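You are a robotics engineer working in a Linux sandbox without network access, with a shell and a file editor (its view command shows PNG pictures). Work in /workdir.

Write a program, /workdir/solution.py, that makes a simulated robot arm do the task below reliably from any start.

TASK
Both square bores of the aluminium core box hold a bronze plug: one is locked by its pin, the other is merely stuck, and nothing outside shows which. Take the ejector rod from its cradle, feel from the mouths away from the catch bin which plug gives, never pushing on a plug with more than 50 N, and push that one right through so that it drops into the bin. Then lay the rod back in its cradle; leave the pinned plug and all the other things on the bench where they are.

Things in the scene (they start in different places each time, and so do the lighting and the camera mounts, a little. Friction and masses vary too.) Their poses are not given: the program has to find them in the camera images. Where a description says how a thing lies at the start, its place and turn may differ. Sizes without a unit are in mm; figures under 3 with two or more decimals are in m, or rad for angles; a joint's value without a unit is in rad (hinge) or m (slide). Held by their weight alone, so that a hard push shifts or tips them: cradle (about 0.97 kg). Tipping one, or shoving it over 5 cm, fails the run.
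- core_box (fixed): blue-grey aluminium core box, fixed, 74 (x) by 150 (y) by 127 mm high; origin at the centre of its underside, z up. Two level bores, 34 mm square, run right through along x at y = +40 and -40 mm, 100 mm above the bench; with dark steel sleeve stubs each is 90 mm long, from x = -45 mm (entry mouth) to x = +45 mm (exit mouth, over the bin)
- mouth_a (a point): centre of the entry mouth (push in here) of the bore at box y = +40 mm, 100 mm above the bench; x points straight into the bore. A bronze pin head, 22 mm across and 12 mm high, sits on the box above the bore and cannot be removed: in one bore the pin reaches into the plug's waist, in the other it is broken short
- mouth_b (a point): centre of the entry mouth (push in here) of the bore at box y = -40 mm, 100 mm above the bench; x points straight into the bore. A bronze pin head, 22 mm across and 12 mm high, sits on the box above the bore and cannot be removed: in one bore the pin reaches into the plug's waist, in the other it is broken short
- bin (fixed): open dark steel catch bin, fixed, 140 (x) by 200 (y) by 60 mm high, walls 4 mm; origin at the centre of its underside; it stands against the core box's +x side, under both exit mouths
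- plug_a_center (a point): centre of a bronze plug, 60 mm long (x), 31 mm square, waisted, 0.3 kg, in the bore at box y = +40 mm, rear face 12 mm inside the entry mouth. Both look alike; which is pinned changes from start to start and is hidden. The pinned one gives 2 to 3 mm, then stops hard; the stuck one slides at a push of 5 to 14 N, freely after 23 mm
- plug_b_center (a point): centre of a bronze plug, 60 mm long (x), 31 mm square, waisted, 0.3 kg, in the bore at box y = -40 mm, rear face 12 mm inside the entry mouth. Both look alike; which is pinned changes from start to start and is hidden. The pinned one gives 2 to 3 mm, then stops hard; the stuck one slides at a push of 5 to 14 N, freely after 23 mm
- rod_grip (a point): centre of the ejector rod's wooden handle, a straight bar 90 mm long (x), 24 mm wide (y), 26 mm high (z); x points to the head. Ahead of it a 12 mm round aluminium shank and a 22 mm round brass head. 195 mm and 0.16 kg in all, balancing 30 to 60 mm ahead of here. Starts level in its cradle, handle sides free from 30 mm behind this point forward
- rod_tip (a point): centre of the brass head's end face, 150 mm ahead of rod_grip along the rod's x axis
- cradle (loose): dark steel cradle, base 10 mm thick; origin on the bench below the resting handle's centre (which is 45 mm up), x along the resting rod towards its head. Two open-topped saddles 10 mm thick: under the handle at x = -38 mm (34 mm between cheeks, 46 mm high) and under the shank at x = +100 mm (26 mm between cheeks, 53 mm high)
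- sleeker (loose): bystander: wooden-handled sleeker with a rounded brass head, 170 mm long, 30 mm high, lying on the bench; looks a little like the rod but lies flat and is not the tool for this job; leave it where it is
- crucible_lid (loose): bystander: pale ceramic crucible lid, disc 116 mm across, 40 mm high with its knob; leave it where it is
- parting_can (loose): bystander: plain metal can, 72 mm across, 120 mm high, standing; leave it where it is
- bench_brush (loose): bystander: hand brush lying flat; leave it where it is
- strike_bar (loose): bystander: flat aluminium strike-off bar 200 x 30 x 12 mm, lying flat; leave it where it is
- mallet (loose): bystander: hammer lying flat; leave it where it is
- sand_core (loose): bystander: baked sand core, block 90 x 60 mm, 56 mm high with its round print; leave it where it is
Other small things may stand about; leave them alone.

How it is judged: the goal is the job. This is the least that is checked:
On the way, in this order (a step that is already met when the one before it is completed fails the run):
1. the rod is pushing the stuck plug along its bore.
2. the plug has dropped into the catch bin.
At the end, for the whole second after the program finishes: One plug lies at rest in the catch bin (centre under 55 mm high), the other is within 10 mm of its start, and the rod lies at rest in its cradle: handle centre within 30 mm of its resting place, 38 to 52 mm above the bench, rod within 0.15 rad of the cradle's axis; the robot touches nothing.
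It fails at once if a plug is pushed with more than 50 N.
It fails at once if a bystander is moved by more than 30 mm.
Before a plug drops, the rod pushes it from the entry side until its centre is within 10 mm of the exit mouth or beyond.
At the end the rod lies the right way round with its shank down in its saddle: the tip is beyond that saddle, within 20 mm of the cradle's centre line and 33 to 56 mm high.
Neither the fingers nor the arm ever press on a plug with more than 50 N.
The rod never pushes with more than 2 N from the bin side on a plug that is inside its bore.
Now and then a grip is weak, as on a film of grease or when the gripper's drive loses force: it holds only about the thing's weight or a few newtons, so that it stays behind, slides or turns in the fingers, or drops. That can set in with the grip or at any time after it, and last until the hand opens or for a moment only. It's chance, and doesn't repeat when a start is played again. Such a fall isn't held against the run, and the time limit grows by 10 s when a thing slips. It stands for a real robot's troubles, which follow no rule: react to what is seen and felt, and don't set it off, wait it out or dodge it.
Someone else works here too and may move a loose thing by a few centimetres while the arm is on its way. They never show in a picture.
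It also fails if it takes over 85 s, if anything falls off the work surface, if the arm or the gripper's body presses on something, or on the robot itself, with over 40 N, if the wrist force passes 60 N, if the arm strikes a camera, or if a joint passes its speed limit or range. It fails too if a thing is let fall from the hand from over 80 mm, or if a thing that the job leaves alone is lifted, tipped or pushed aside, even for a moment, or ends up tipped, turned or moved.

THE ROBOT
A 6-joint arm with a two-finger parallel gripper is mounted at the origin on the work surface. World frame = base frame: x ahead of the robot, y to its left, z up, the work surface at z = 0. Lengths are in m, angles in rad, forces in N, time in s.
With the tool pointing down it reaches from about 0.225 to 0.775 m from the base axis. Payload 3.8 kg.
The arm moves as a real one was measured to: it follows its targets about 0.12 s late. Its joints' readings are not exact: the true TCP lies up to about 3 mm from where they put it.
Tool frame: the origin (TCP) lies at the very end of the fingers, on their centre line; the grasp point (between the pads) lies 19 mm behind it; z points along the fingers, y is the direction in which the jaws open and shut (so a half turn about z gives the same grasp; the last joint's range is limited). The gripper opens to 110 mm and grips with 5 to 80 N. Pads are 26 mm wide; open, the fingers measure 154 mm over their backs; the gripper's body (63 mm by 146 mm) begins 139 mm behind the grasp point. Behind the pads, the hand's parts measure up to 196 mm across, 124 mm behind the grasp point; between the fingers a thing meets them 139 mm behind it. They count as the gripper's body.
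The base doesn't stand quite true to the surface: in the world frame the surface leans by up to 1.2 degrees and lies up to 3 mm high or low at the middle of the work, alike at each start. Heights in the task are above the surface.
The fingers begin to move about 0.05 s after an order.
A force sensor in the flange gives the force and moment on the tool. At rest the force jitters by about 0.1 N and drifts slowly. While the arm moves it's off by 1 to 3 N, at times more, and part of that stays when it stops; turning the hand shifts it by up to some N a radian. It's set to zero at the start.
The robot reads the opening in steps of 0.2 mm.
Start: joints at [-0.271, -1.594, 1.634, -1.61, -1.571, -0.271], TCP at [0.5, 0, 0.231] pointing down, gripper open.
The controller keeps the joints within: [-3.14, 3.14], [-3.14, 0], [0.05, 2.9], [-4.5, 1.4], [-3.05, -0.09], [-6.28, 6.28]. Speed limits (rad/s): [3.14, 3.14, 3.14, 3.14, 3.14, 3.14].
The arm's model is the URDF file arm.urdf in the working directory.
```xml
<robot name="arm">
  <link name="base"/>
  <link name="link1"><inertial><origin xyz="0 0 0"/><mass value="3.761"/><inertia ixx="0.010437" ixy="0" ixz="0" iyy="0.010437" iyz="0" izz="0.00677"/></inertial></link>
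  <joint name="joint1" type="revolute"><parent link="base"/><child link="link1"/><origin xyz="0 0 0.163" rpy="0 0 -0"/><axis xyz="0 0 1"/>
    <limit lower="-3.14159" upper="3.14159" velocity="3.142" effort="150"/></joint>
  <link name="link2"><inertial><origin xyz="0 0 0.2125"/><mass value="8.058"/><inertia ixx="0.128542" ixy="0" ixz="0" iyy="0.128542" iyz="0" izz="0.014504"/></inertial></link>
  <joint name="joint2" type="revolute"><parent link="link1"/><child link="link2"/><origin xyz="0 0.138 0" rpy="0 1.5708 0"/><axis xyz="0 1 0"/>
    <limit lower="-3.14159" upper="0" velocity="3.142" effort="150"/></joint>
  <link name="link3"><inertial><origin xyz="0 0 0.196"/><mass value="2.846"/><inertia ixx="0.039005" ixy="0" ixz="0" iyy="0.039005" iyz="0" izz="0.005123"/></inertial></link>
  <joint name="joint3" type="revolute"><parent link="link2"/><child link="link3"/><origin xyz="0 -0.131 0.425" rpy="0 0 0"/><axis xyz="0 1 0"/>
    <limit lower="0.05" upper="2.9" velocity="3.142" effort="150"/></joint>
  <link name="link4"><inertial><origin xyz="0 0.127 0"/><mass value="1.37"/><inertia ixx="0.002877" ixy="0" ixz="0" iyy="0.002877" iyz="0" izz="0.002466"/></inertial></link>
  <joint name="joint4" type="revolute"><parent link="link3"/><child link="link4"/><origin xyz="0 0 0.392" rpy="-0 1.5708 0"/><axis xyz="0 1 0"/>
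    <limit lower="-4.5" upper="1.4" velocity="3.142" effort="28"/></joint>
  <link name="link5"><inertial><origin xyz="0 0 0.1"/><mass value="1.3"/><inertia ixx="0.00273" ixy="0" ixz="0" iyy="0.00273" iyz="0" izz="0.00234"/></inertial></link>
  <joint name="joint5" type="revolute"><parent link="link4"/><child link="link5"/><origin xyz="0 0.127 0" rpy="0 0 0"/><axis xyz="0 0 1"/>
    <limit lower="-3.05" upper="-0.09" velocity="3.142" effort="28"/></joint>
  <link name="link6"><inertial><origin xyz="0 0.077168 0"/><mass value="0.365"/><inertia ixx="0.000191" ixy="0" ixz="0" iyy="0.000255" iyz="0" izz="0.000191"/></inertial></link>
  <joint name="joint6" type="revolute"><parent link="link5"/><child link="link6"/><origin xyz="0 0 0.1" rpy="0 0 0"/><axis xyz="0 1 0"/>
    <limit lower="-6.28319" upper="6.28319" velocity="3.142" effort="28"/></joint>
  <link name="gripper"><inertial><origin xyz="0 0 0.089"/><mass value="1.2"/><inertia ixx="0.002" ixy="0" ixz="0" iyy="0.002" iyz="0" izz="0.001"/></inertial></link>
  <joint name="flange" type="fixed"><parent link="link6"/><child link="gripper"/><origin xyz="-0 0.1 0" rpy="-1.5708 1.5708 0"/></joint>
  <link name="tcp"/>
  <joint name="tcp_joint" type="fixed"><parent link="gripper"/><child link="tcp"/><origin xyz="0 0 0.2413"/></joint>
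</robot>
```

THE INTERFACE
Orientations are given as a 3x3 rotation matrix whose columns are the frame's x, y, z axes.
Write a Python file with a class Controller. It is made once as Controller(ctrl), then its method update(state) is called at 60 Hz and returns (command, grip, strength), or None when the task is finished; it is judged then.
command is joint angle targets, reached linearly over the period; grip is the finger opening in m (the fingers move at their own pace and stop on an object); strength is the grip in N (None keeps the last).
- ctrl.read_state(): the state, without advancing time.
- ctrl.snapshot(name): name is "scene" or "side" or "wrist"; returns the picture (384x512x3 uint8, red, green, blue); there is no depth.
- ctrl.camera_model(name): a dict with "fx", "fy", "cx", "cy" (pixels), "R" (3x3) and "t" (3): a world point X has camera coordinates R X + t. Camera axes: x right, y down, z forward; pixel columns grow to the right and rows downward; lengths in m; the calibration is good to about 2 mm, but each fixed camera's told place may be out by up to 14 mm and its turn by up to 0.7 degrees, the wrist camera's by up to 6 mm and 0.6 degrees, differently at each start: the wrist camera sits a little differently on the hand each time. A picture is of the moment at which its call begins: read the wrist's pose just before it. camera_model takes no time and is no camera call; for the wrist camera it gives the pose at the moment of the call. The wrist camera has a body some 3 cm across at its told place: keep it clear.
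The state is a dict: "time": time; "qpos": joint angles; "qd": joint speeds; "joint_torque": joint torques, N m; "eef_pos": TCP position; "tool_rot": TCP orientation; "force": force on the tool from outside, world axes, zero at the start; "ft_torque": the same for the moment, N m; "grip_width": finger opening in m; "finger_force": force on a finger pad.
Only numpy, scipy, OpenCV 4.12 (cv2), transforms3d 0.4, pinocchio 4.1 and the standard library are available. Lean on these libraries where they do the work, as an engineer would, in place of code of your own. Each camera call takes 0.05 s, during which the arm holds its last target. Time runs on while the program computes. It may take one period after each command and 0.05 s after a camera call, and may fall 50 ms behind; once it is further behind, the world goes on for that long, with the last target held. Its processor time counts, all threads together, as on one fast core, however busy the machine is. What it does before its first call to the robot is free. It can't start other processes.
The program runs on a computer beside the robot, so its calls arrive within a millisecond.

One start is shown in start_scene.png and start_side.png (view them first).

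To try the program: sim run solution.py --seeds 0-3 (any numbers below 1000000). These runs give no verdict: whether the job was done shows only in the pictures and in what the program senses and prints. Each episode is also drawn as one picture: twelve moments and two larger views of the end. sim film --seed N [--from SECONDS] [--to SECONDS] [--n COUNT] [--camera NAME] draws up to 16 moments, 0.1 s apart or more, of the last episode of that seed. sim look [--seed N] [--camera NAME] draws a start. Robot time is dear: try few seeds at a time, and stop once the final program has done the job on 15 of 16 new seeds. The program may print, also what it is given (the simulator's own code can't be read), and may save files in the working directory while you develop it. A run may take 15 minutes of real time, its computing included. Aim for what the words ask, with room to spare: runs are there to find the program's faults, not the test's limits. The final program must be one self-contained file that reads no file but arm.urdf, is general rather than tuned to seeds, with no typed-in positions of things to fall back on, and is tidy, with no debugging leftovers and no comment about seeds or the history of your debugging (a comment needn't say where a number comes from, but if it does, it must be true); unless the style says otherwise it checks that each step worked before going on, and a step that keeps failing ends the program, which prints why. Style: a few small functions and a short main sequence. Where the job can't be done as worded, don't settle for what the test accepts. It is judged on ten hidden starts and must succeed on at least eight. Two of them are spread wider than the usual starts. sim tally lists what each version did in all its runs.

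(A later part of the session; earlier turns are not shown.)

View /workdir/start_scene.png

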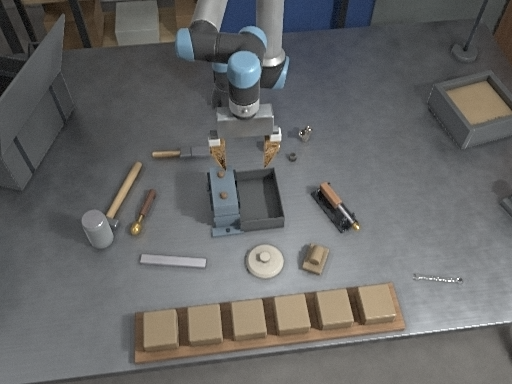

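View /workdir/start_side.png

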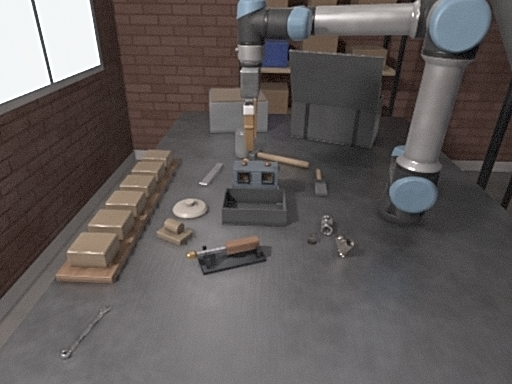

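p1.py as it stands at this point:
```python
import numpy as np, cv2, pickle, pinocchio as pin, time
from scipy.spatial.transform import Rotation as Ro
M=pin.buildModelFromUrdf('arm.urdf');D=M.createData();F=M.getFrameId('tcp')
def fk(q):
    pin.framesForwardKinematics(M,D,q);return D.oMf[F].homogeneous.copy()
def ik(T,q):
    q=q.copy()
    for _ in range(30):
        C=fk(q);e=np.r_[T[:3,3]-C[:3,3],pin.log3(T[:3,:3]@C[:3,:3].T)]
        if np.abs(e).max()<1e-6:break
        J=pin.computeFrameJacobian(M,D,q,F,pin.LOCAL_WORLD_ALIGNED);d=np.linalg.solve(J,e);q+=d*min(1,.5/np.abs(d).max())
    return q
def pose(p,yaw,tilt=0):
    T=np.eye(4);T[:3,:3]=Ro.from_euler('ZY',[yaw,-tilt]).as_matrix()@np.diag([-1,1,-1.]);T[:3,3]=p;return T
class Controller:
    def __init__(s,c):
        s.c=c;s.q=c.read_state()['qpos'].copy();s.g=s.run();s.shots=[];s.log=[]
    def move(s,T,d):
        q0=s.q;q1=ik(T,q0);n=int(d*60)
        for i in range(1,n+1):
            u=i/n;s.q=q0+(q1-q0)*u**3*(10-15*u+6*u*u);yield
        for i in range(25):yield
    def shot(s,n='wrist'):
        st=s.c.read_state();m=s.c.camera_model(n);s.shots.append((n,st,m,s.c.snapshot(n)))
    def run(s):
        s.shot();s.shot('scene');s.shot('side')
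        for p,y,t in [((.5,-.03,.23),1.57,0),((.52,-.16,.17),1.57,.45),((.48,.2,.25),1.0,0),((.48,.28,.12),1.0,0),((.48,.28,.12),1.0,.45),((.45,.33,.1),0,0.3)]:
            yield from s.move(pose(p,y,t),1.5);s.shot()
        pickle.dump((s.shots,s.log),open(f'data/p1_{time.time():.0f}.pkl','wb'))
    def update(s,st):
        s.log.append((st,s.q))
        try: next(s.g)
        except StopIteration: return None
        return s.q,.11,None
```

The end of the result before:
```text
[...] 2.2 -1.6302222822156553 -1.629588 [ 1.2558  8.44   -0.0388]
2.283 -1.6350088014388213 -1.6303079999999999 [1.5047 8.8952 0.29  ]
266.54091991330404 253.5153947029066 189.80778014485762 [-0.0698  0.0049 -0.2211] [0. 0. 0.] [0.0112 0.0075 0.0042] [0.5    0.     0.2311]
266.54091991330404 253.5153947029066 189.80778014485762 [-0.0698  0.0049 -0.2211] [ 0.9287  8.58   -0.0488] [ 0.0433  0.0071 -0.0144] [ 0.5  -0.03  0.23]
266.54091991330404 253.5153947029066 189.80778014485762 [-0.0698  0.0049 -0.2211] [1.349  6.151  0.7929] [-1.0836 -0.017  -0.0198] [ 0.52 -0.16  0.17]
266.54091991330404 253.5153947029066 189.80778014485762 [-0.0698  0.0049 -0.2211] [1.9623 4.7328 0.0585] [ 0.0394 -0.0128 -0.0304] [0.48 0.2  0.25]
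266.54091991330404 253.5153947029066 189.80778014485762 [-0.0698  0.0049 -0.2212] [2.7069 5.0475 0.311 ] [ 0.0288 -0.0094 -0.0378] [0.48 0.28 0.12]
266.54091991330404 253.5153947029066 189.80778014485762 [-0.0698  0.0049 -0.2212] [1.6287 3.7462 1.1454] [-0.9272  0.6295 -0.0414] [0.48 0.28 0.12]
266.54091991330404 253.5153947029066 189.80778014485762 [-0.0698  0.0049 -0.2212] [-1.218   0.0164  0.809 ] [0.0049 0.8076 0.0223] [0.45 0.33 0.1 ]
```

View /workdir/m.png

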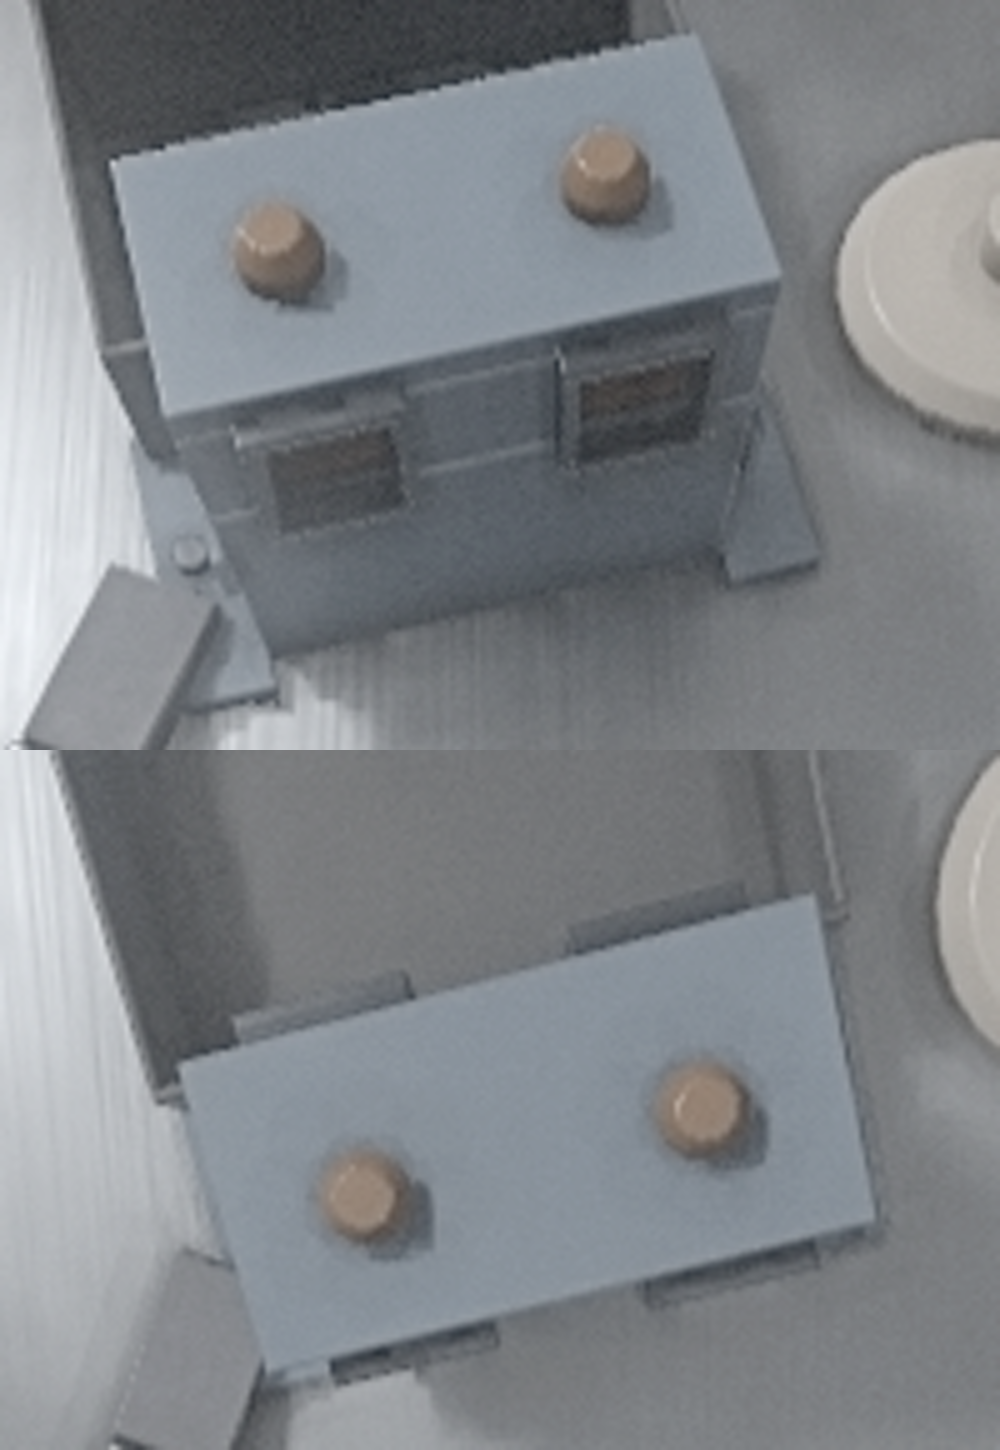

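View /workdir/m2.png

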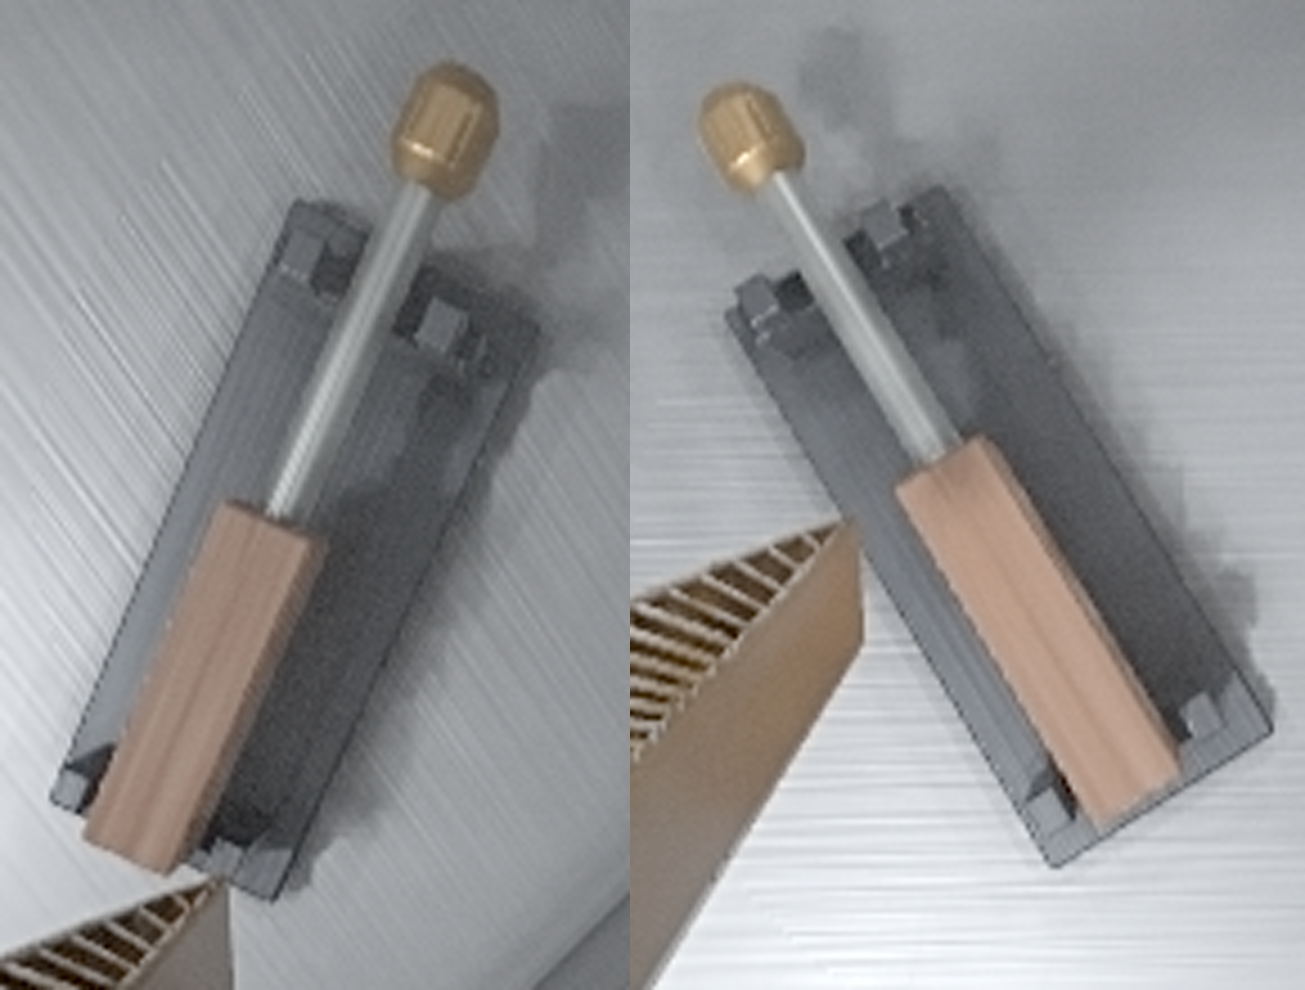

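```bash
cd /workdir; sed -i "s/p1_{time.time():.0f}/p1_{int(s.shots[0][3].sum())}/" p1.py; sim run p1.py --seeds 10-11 | grep ran;  sim run p1.py --seeds 16,22,6 | grep ran; ls data
python -c "
import cv2,numpy as np,pickle,glob
rows=[]
for f in sorted(glob.glob('data/p1*')):
    S=pickle.load(open(f,'rb'))[0]
    rows.append(np.hstack([cv2.resize(S[i][3][...,::-1],None,fx=.8,fy=.8) for i in (0,1,3,4,6)]))
cv2.imwrite('m2.png',np.vstack(rows))"
```

View /workdir/m2.png

```text
seed 10: ran (13.25 s)
seed 11: ran (13.25 s)
seed 16: ran (13.25 s)
seed 22: ran (13.25 s)
seed 6: ran (13.25 s)
p1_1799218049.pkl
p1_51953503.pkl
p1_62655734.pkl
p1_64018516.pkl
p1_64994325.pkl
p1_68304768.pkl
```

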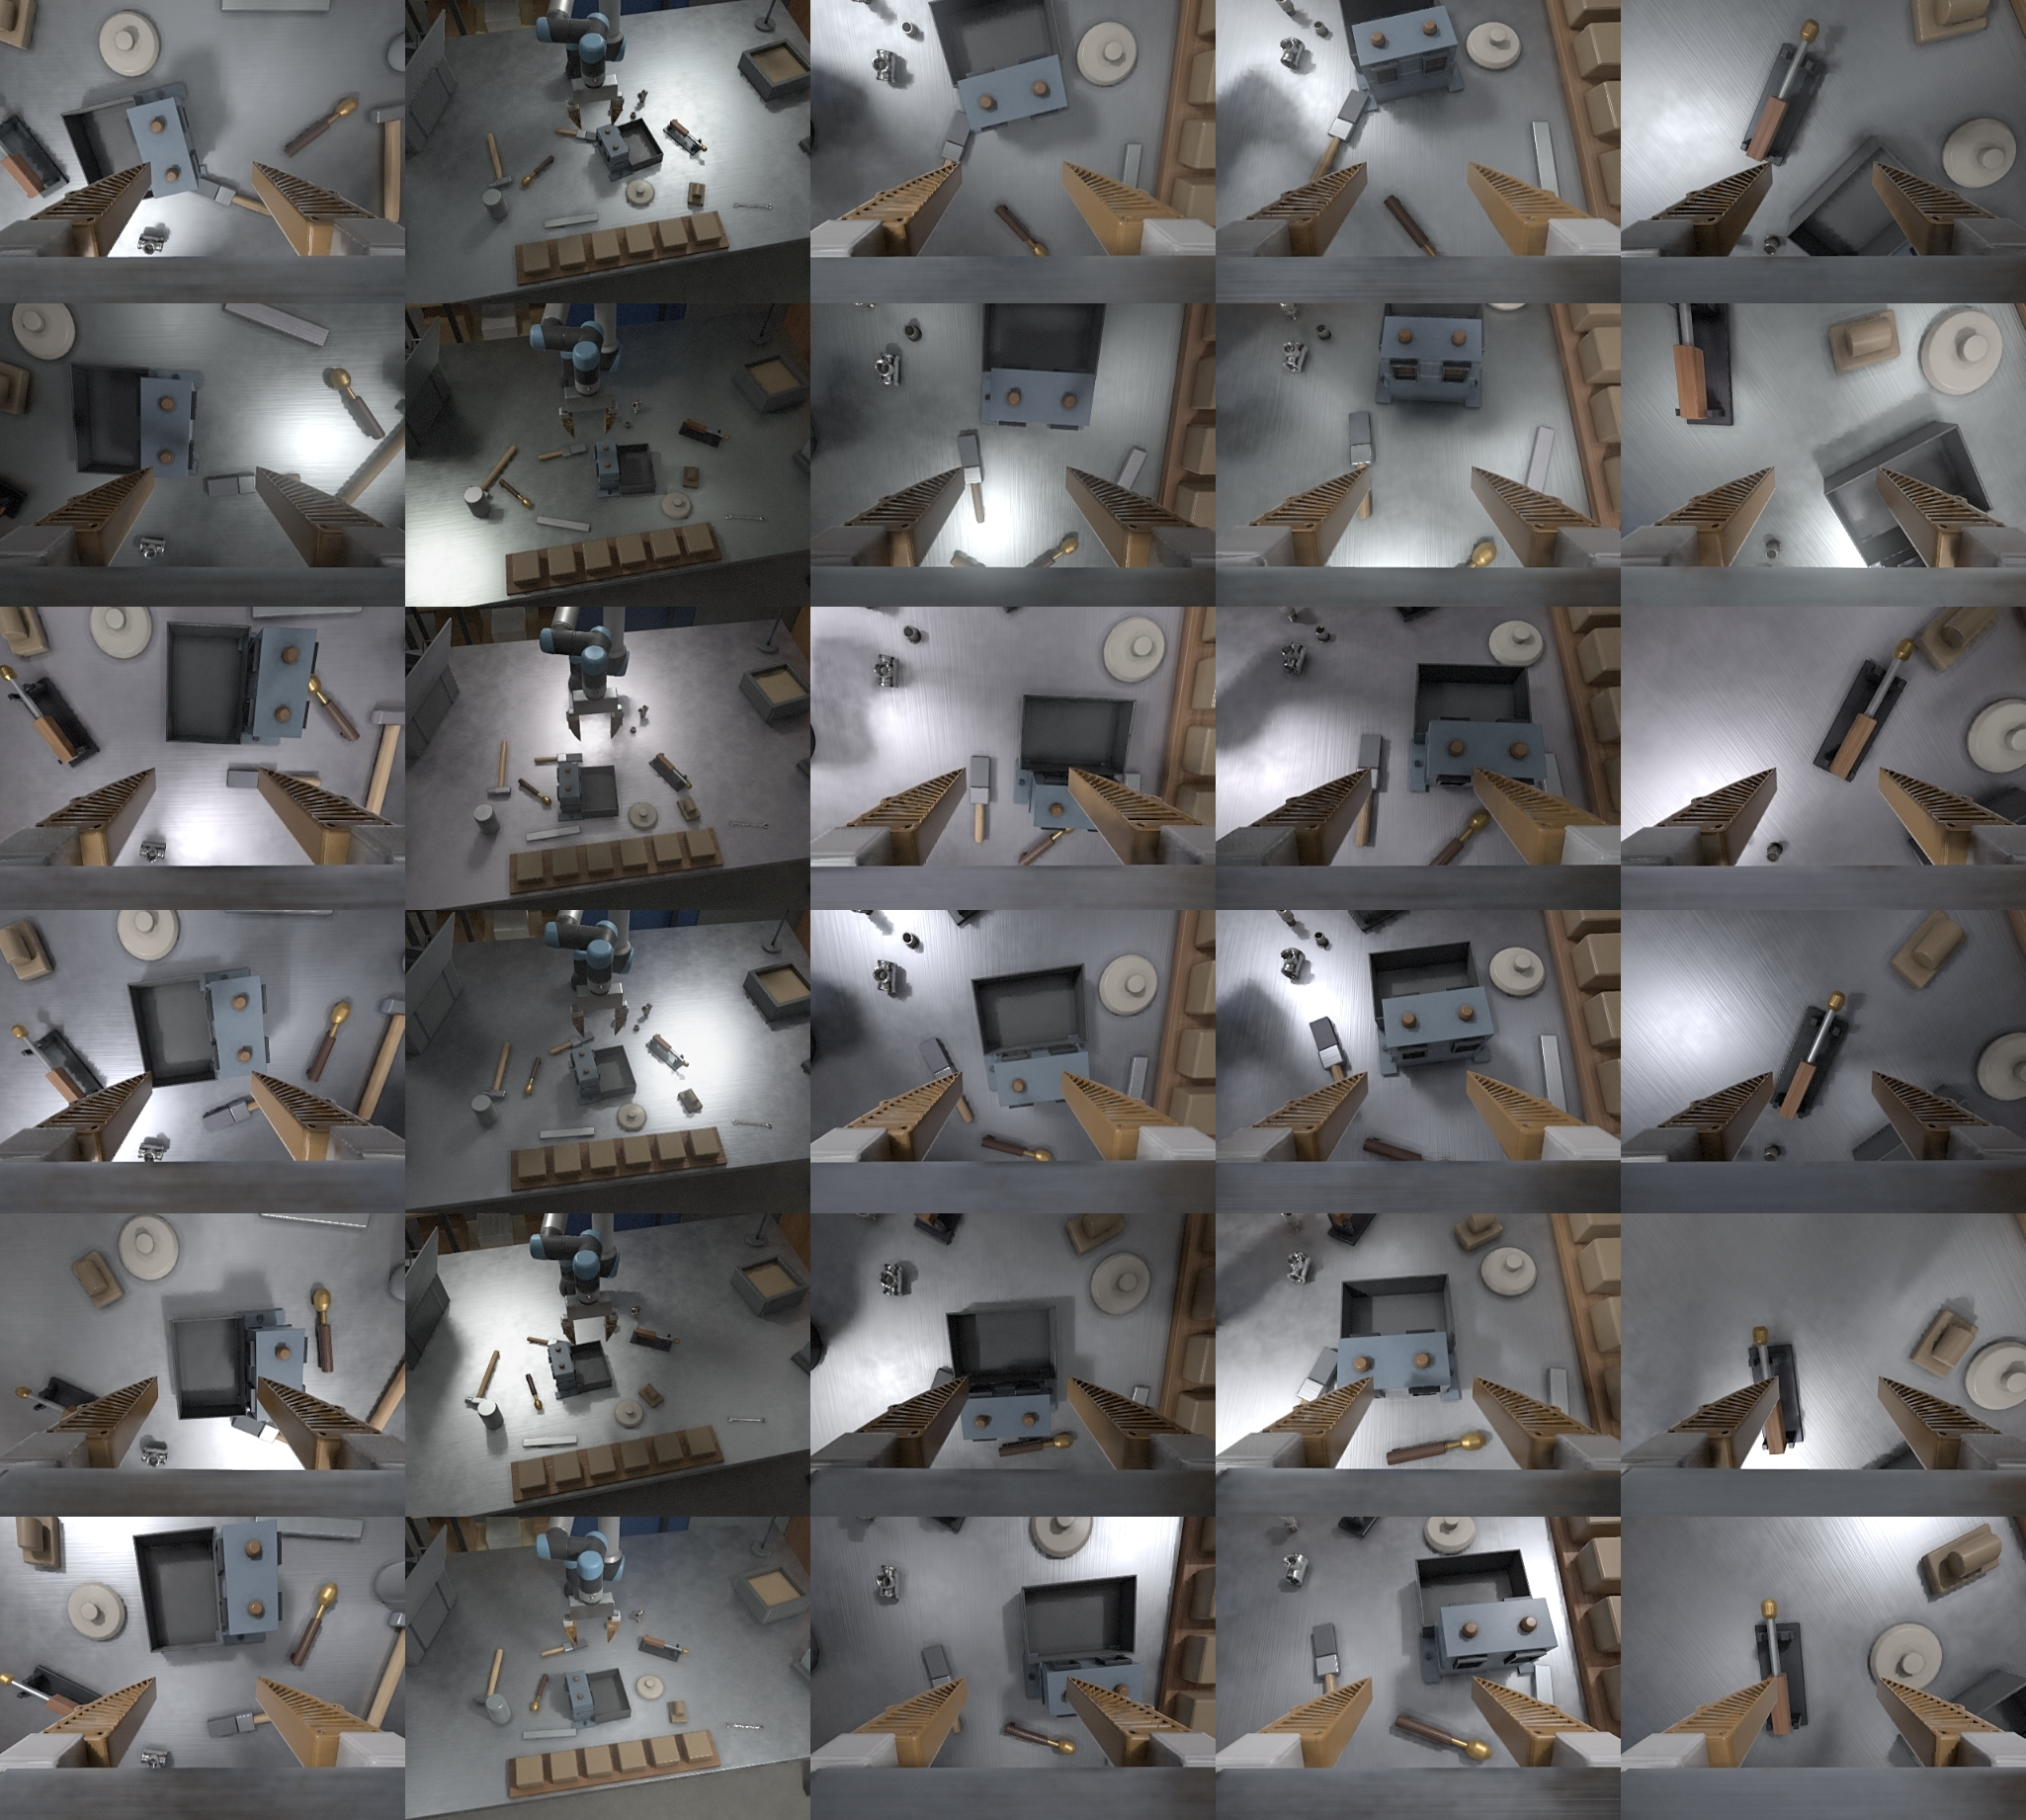

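```bash
cd /workdir; cat > vis.py <<'E'
import cv2
import numpy as np
import pinocchio as pin
from scipy.optimize import least_squares
from scipy.spatial.transform import Rotation

cv2.setNumThreads(1)
inv = np.linalg.inv
MM = 0.001


def frame(x=0.0, y=0.0, z=0.0, yaw=0.0, pitch=0.0):
    T = np.eye(4)
    T[:3, :3] = Rotation.from_euler("ZY", [yaw, pitch]).as_matrix()
    T[:3, 3] = x, y, z
    return T


def offset(v):
    T = np.eye(4)
    T[:3, :3], T[:3, 3] = cv2.Rodrigues(np.array(v[3:], float))[0], v[:3]
    return T


def apply(T, points):
    return points @ T[:3, :3].T + T[:3, 3]


def block(xs, ys, zs):
    return MM * np.array([(x, y, z) for x in xs for y in ys for z in zs], float)


def turned(rings, axis, centre=(0, 0, 0)):
    a = np.linspace(0, 2 * np.pi, 20, endpoint=False)
    points = np.vstack([np.c_[np.full(a.size, s), r * np.cos(a), r * np.sin(a)] for s, r in rings])
    return MM * (np.roll(points, axis, 1) + centre)


BOX = [(turned([(127, 11), (139, 7)], 2, (0, y, 0)), "warm") for y in (40, -40)] + [
    (block((-37, 37), (-75, 75), (127,)), "any")]
ROD = [(block((-45, 45), (-12, 12), (-13, 13)), "warm"),
       (turned([(126, 7), (131, 11), (145, 11), (150, 7)], 0), "warm"),
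       (turned([(45, 6), (126, 6)], 0), None)]
CRADLE = [(block((-50, 112), (-35, 35), (0, 10)), "dark")]


def hand_solids(width):
    w = width / MM / 2
    solids = [block((-34, 34), (-75, 75), (-156, -190))]
    for s in (1, -1):
        solids.append(np.vstack([block((-15, 15), (s * w, s * (w + 4)), (2,)),
                                 block((-15, 15), (s * w, s * (w + 30)), (-90, -112))]))
        solids.append(block((-19, 19), (s * (w + 8), s * (w + 60)), (-105, -160)))
    return solids


class View:
    def __init__(self, picture, model, hand=None, width=0.0):
        rgb = picture.astype(np.float32)
        grey = rgb[::4, ::4].reshape(-1, 3) + 1
        self.rgb = rgb / np.median(grey / grey.mean(1, keepdims=True), 0)
        self.focal, self.centre = np.array([model["fx"], model["fy"]]), np.array([model["cx"], model["cy"]])
        self.told = np.eye(4)
        self.told[:3, :3], self.told[:3, 3] = model["R"], model["t"]
        self.hand, self.width = hand, width
        self.mount = np.zeros(6)

    def camera(self, mount=None):
        return offset(self.mount if mount is None else mount) @ self.told

    def project(self, T, points, mount=None):
        p = apply(self.camera(mount) @ T, points)
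        return p[:, :2] / np.maximum(p[:, 2:], 0.01) * self.focal + self.centre

    def cover(self, mask, T, solids, margin=3):
        for solid in solids:
            hull = cv2.convexHull(self.project(T, solid).round().astype(np.int32))
            cv2.fillConvexPoly(mask, hull, 0)
            cv2.polylines(mask, [hull], True, 0, 2 * margin)

    def clear(self):
        mask = np.zeros(self.rgb.shape[:2], np.uint8)
        mask[3:-3, 3:-3] = 1
        if self.hand is not None:
            self.cover(mask, self.hand, hand_solids(self.width))
        return mask


def sample(image, px):
    px = px.astype(np.float32)
    return cv2.remap(image, px[..., 0], px[..., 1], cv2.INTER_LINEAR)


def outline(view, T, model, hidden=()):
    mask = view.clear()
    for pose, solids in hidden:
        view.cover(mask, pose, solids)
    for solid, kind in model:
        if kind:
            px = view.project(T, solid)
            hull = cv2.convexHull(px.astype(np.float32), returnPoints=False)[:, 0]
            hull = np.r_[hull, hull[0]]
            steps = np.diff(px[hull], axis=0)
            lengths = np.linalg.norm(steps, axis=1) + 1e-9
            along = np.r_[0, np.cumsum(lengths)]
            s = np.linspace(0, along[-1], int(np.clip(along[-1] / 3, 8, 150)), endpoint=False) + 0.01
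            i = np.searchsorted(along, s) - 1
            u = ((s - along[i]) / lengths[i])[:, None]
            points = solid[hull[i]] * (1 - u) + solid[hull[i + 1]] * u
            normals = steps[i][:, ::-1] * (1, -1) / lengths[i, None]
            at = view.project(T, points)
            seen = sample(mask, at[None])[0] > 0
            yield points[seen], at[seen], normals[seen], kind
        view.cover(mask, T, [solid], 2)


def find_edges(view, at, normals, kind, reach):
    s = np.arange(-reach - 1, reach + 1.1, 0.5)
    line = at[:, None] + normals[:, None] * s[:, None]
    side = (normals[:, ::-1] * (1, -1))[:, None]
    rgb = sum(sample(view.rgb, line + k * side) for k in (-1, 0, 1)) / 3
    step = (rgb[:, 3:] - rgb[:, :-3]) / (rgb.mean((1, 2), keepdims=True) + 20)
    s = (s[3:] + s[:-3]) / 2
    warm, light = step[..., 0] - step[..., 2], step.mean(2)
    edge = {"warm": -warm, "dark": light, "any": np.hypot(light, 2 * np.maximum(warm, 0))}[kind]
    i = (edge * np.exp(-0.5 * (s / reach) ** 2))[:, 1:-1].argmax(1) + 1
    a, b, c = (edge[np.arange(len(i)), i + k] for k in (-1, 0, 1))
    fine = np.clip(0.25 * (a - c) / np.minimum(a - 2 * b + c, -1e-6), -0.5, 0.5)
    return s[i] + fine, b > 0.04


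def fit(model, views, T, spread, mount_spread=None, hidden=(), reaches=(8, 5, 3, 2)):
    mount = views[0].mount.copy()
    spread = np.array(list(spread) + list(mount_spread or []))
    x = np.zeros(len(spread))

    def unpack(x):
        return T @ offset(x[:6] * spread[:6]), mount + x[6:] * spread[6:] if mount_spread else mount

    def errors(x):
        pose, m = unpack(x)
        e = np.concatenate([((v.project(pose, p, m) - q) * n).sum(1) for v, p, q, n in matches])
        return np.r_[np.sign(e) * np.sqrt(np.log1p((e / soft) ** 2)) * soft, x]

    for reach in reaches:
        matches, shares, soft = [], np.zeros((len(model), 2)), reach / 4
        for view in views:
            pose, view.mount = unpack(x)
            rows = []
            for k, (points, at, normals, kind) in enumerate(outline(view, pose, model, hidden)):
                if len(points):
                    shift, ok = find_edges(view, at, normals, kind, reach)
                    rows.append(np.c_[points, at + normals * shift[:, None], normals][ok])
                    shares[k] += (ok & (abs(shift) < 1.2)).sum(), len(ok)
            if rows:
                matches.append((view, *np.split(np.vstack(rows), [3, 5], 1)))
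        if not matches:
            break
        x = least_squares(errors, x, max_nfev=6, x_scale=1.0, method='trf').x
    pose, mount = unpack(x)
    for view in views:
        view.mount = mount
    return pose, shares


CELL = 0.004


def colour_maps(view, z, centre, radius):
    axis = np.arange(-radius, radius, CELL)
    xy = np.dstack(np.meshgrid(axis + centre[0], axis + centre[1]))
    px = view.project(frame(z=z), np.dstack([xy, 0 * xy[..., :1]]).reshape(-1, 3)).reshape(xy.shape)
    r, g, b = cv2.split(sample(cv2.GaussianBlur(view.rgb, (0, 0), 0.7), px))
    seen = sample(view.clear(), px) * (np.hypot(xy[..., 0], xy[..., 1]) > 0.18)
    total = r + g + b + 20
    ramp = lambda v, lo, hi: np.clip((v / total - lo) / (hi - lo), 0, 1) * seen.astype(np.float32)
    return xy, {"warm": ramp(r - b, 0.03, 0.13), "brass": ramp(g - b, 0.04, 0.13), "blue": ramp(b - r, 0.01, 0.06)}


BOX_LOOK = [("blue", [(-37, 37, -75, 75)], [(-60, -42, -75, 75), (42, 60, -75, 75)]),
            ("warm", [(-7, 7, 33, 47), (-7, 7, -47, -33)], [(-30, 30, -20, 20), (-30, 30, 58, 72), (-30, 30, -72, -58)])]
ROD_LOOK = [("warm", [(-43, 43, -10, 10)], [(-45, 45, 20, 32), (-45, 45, -32, -20), (55, 118, -8, 8), (-75, -55, -12, 12)]),
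            ("brass", [(130, 146, -8, 8)], [(60, 118, -8, 8), (125, 150, 20, 28), (125, 150, -28, -20)])]


def scan(view, look, z, centre, radius, count=1):
    xy, maps = colour_maps(view, z, centre, radius)
    axis = np.arange(-40, 41) * CELL / MM
    gx, gy = np.meshgrid(axis, axis)
    best, heading = np.zeros(xy.shape[:2]), np.zeros(xy.shape[:2])
    for yaw in np.linspace(-np.pi, np.pi, 72, endpoint=False):
        u, v = gx * np.cos(yaw) + gy * np.sin(yaw), gy * np.cos(yaw) - gx * np.sin(yaw)
        score = 1.0
        for colour, *areas in look:
            inside, outside = (sum((u >= a) & (u <= b) & (v >= c) & (v <= d) for a, b, c, d in area) for area in areas)
            kernel = (inside / inside.sum() - outside / outside.sum()).astype(np.float32)
            score = score * np.maximum(cv2.filter2D(maps[colour], -1, kernel, borderType=cv2.BORDER_CONSTANT), 0)
        heading[score > best] = yaw
        best = np.maximum(best, score)
    found = []
    for _ in range(count):
        i = np.unravel_index(best.argmax(), best.shape)
        found.append((best[i], frame(*xy[i], z, heading[i])))
        best[np.linalg.norm(xy - xy[i], axis=2) < 0.06] = 0
    return found
E
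cat > t1.py <<'E'
from vis import *
import pickle,glob,time
np.set_printoptions(precision=1,suppress=True,linewidth=170)
def mk(s):
    n,st,m,im=s;T=np.eye(4);T[:3,:3]=st['tool_rot'];T[:3,3]=st['eef_pos']
    return View(im,m,T if n=='wrist' else None,st['grip_width'])
def d(T): return np.r_[T[:3,3]*1000,Rotation.from_matrix(T[:3,:3]).as_euler('ZYX',degrees=True)]
def draw(v,items,f=4,pad=25):
    im=cv2.resize(np.clip(v.rgb[...,::-1]*1.3,0,255).astype('uint8'),None,fx=f,fy=f,interpolation=cv2.INTER_CUBIC);A=[]
    for T,m in items:
        for p,at,n,k in outline(v,T,m):
            A.append(at)
            for a in at: cv2.circle(im,tuple(((a+.5)*f-.5).round().astype(int).tolist()),1,(0,255,0),-1)
    return im,np.vstack(A).mean(0)
def crop(v,items,w=160,h=200,f=3):
    im,c=draw(v,items,f);return cv2.getRectSubPix(im,(w*f,h*f),tuple(c*f))
if __name__=='__main__':
  out=[];o2=[]
  for f in sorted(glob.glob('data/p1*')):
    V=[mk(s) for s in pickle.load(open(f,'rb'))[0]];print(f)
    for i in (0,1,2):
        t=time.time();r=scan(V[i],BOX_LOOK,.13,(.5,0),.4,2);print('box',i,[(round(s,2),d(T)[:4]) for s,T in r],time.time()-t)
    for i in (1,2,5):
        t=time.time();r=scan(V[i],ROD_LOOK,.045,(.4,0),.7,2);print('rod',i,[(round(s,2),d(T)[:4]) for s,T in r],time.time()-t)
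    R=r[0][1]
    B=scan(V[0],BOX_LOOK,.13,(.5,0),.4)[0][1]@frame(z=-.13)
    t=time.time();B,sh=fit(BOX,V[:1],B,[.01,.01,.002,.005,.005,.1]);print(d(B),sh.ravel(),time.time()-t)
    t=time.time();B,sh=fit(BOX,[V[0],V[3],V[4]],B,[.01,.01,.005,.012,.012,.1],[.004]*3+[.007]*3,reaches=(12,8,5,3,2));print(d(B),sh.ravel(),V[0].mount*1000,time.time()-t)
    for v in V[3:]:v.mount=V[0].mount
    R,sh=fit(ROD,V[5:6],R,[.01,.01,.003,.005,.01,.1]);
    for i in (5,6,7,8):
        R2,sh=fit(ROD,V[i:i+1],R,[.01,.01,.004,.005,.01,.1]);print('  ',d(R2),sh.ravel())
    R,sh=fit(ROD,V[5:9],R,[.01,.01,.005,.005,.015,.1]);print(d(R),sh.ravel())
    out.append(crop(V[4],[(B,BOX)],160,140));o2.append(crop(V[8],[(R,ROD+[(a-(0,0,.045),k) for a,k in CRADLE])]))
  cv2.imwrite('m.png',np.vstack([np.hstack(out[:3]),np.hstack(out[3:]),np.hstack(o2[:3]),np.hstack(o2[3:])]))
  v=V[4];im=v.rgb[...,::-1].astype('uint8').copy();im[v.clear()==0,1]=200;cv2.imwrite('m2.png',cv2.resize(im,None,fx=2,fy=2))
E
OMP_NUM_THREADS=1 python t1.py
```

View /workdir/m.png

View /workdir/m2.png

```text
/workdir/t1.py:14: RuntimeWarning: Mean of empty slice.
  return im,np.vstack(A).mean(0)
numpy/_core/_methods.py:136: RuntimeWarning: invalid value encountered in divide
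  ret = um.true_divide(
bash:  9083 Segmentation fault         OMP_NUM_THREADS=1 python t1.py
```

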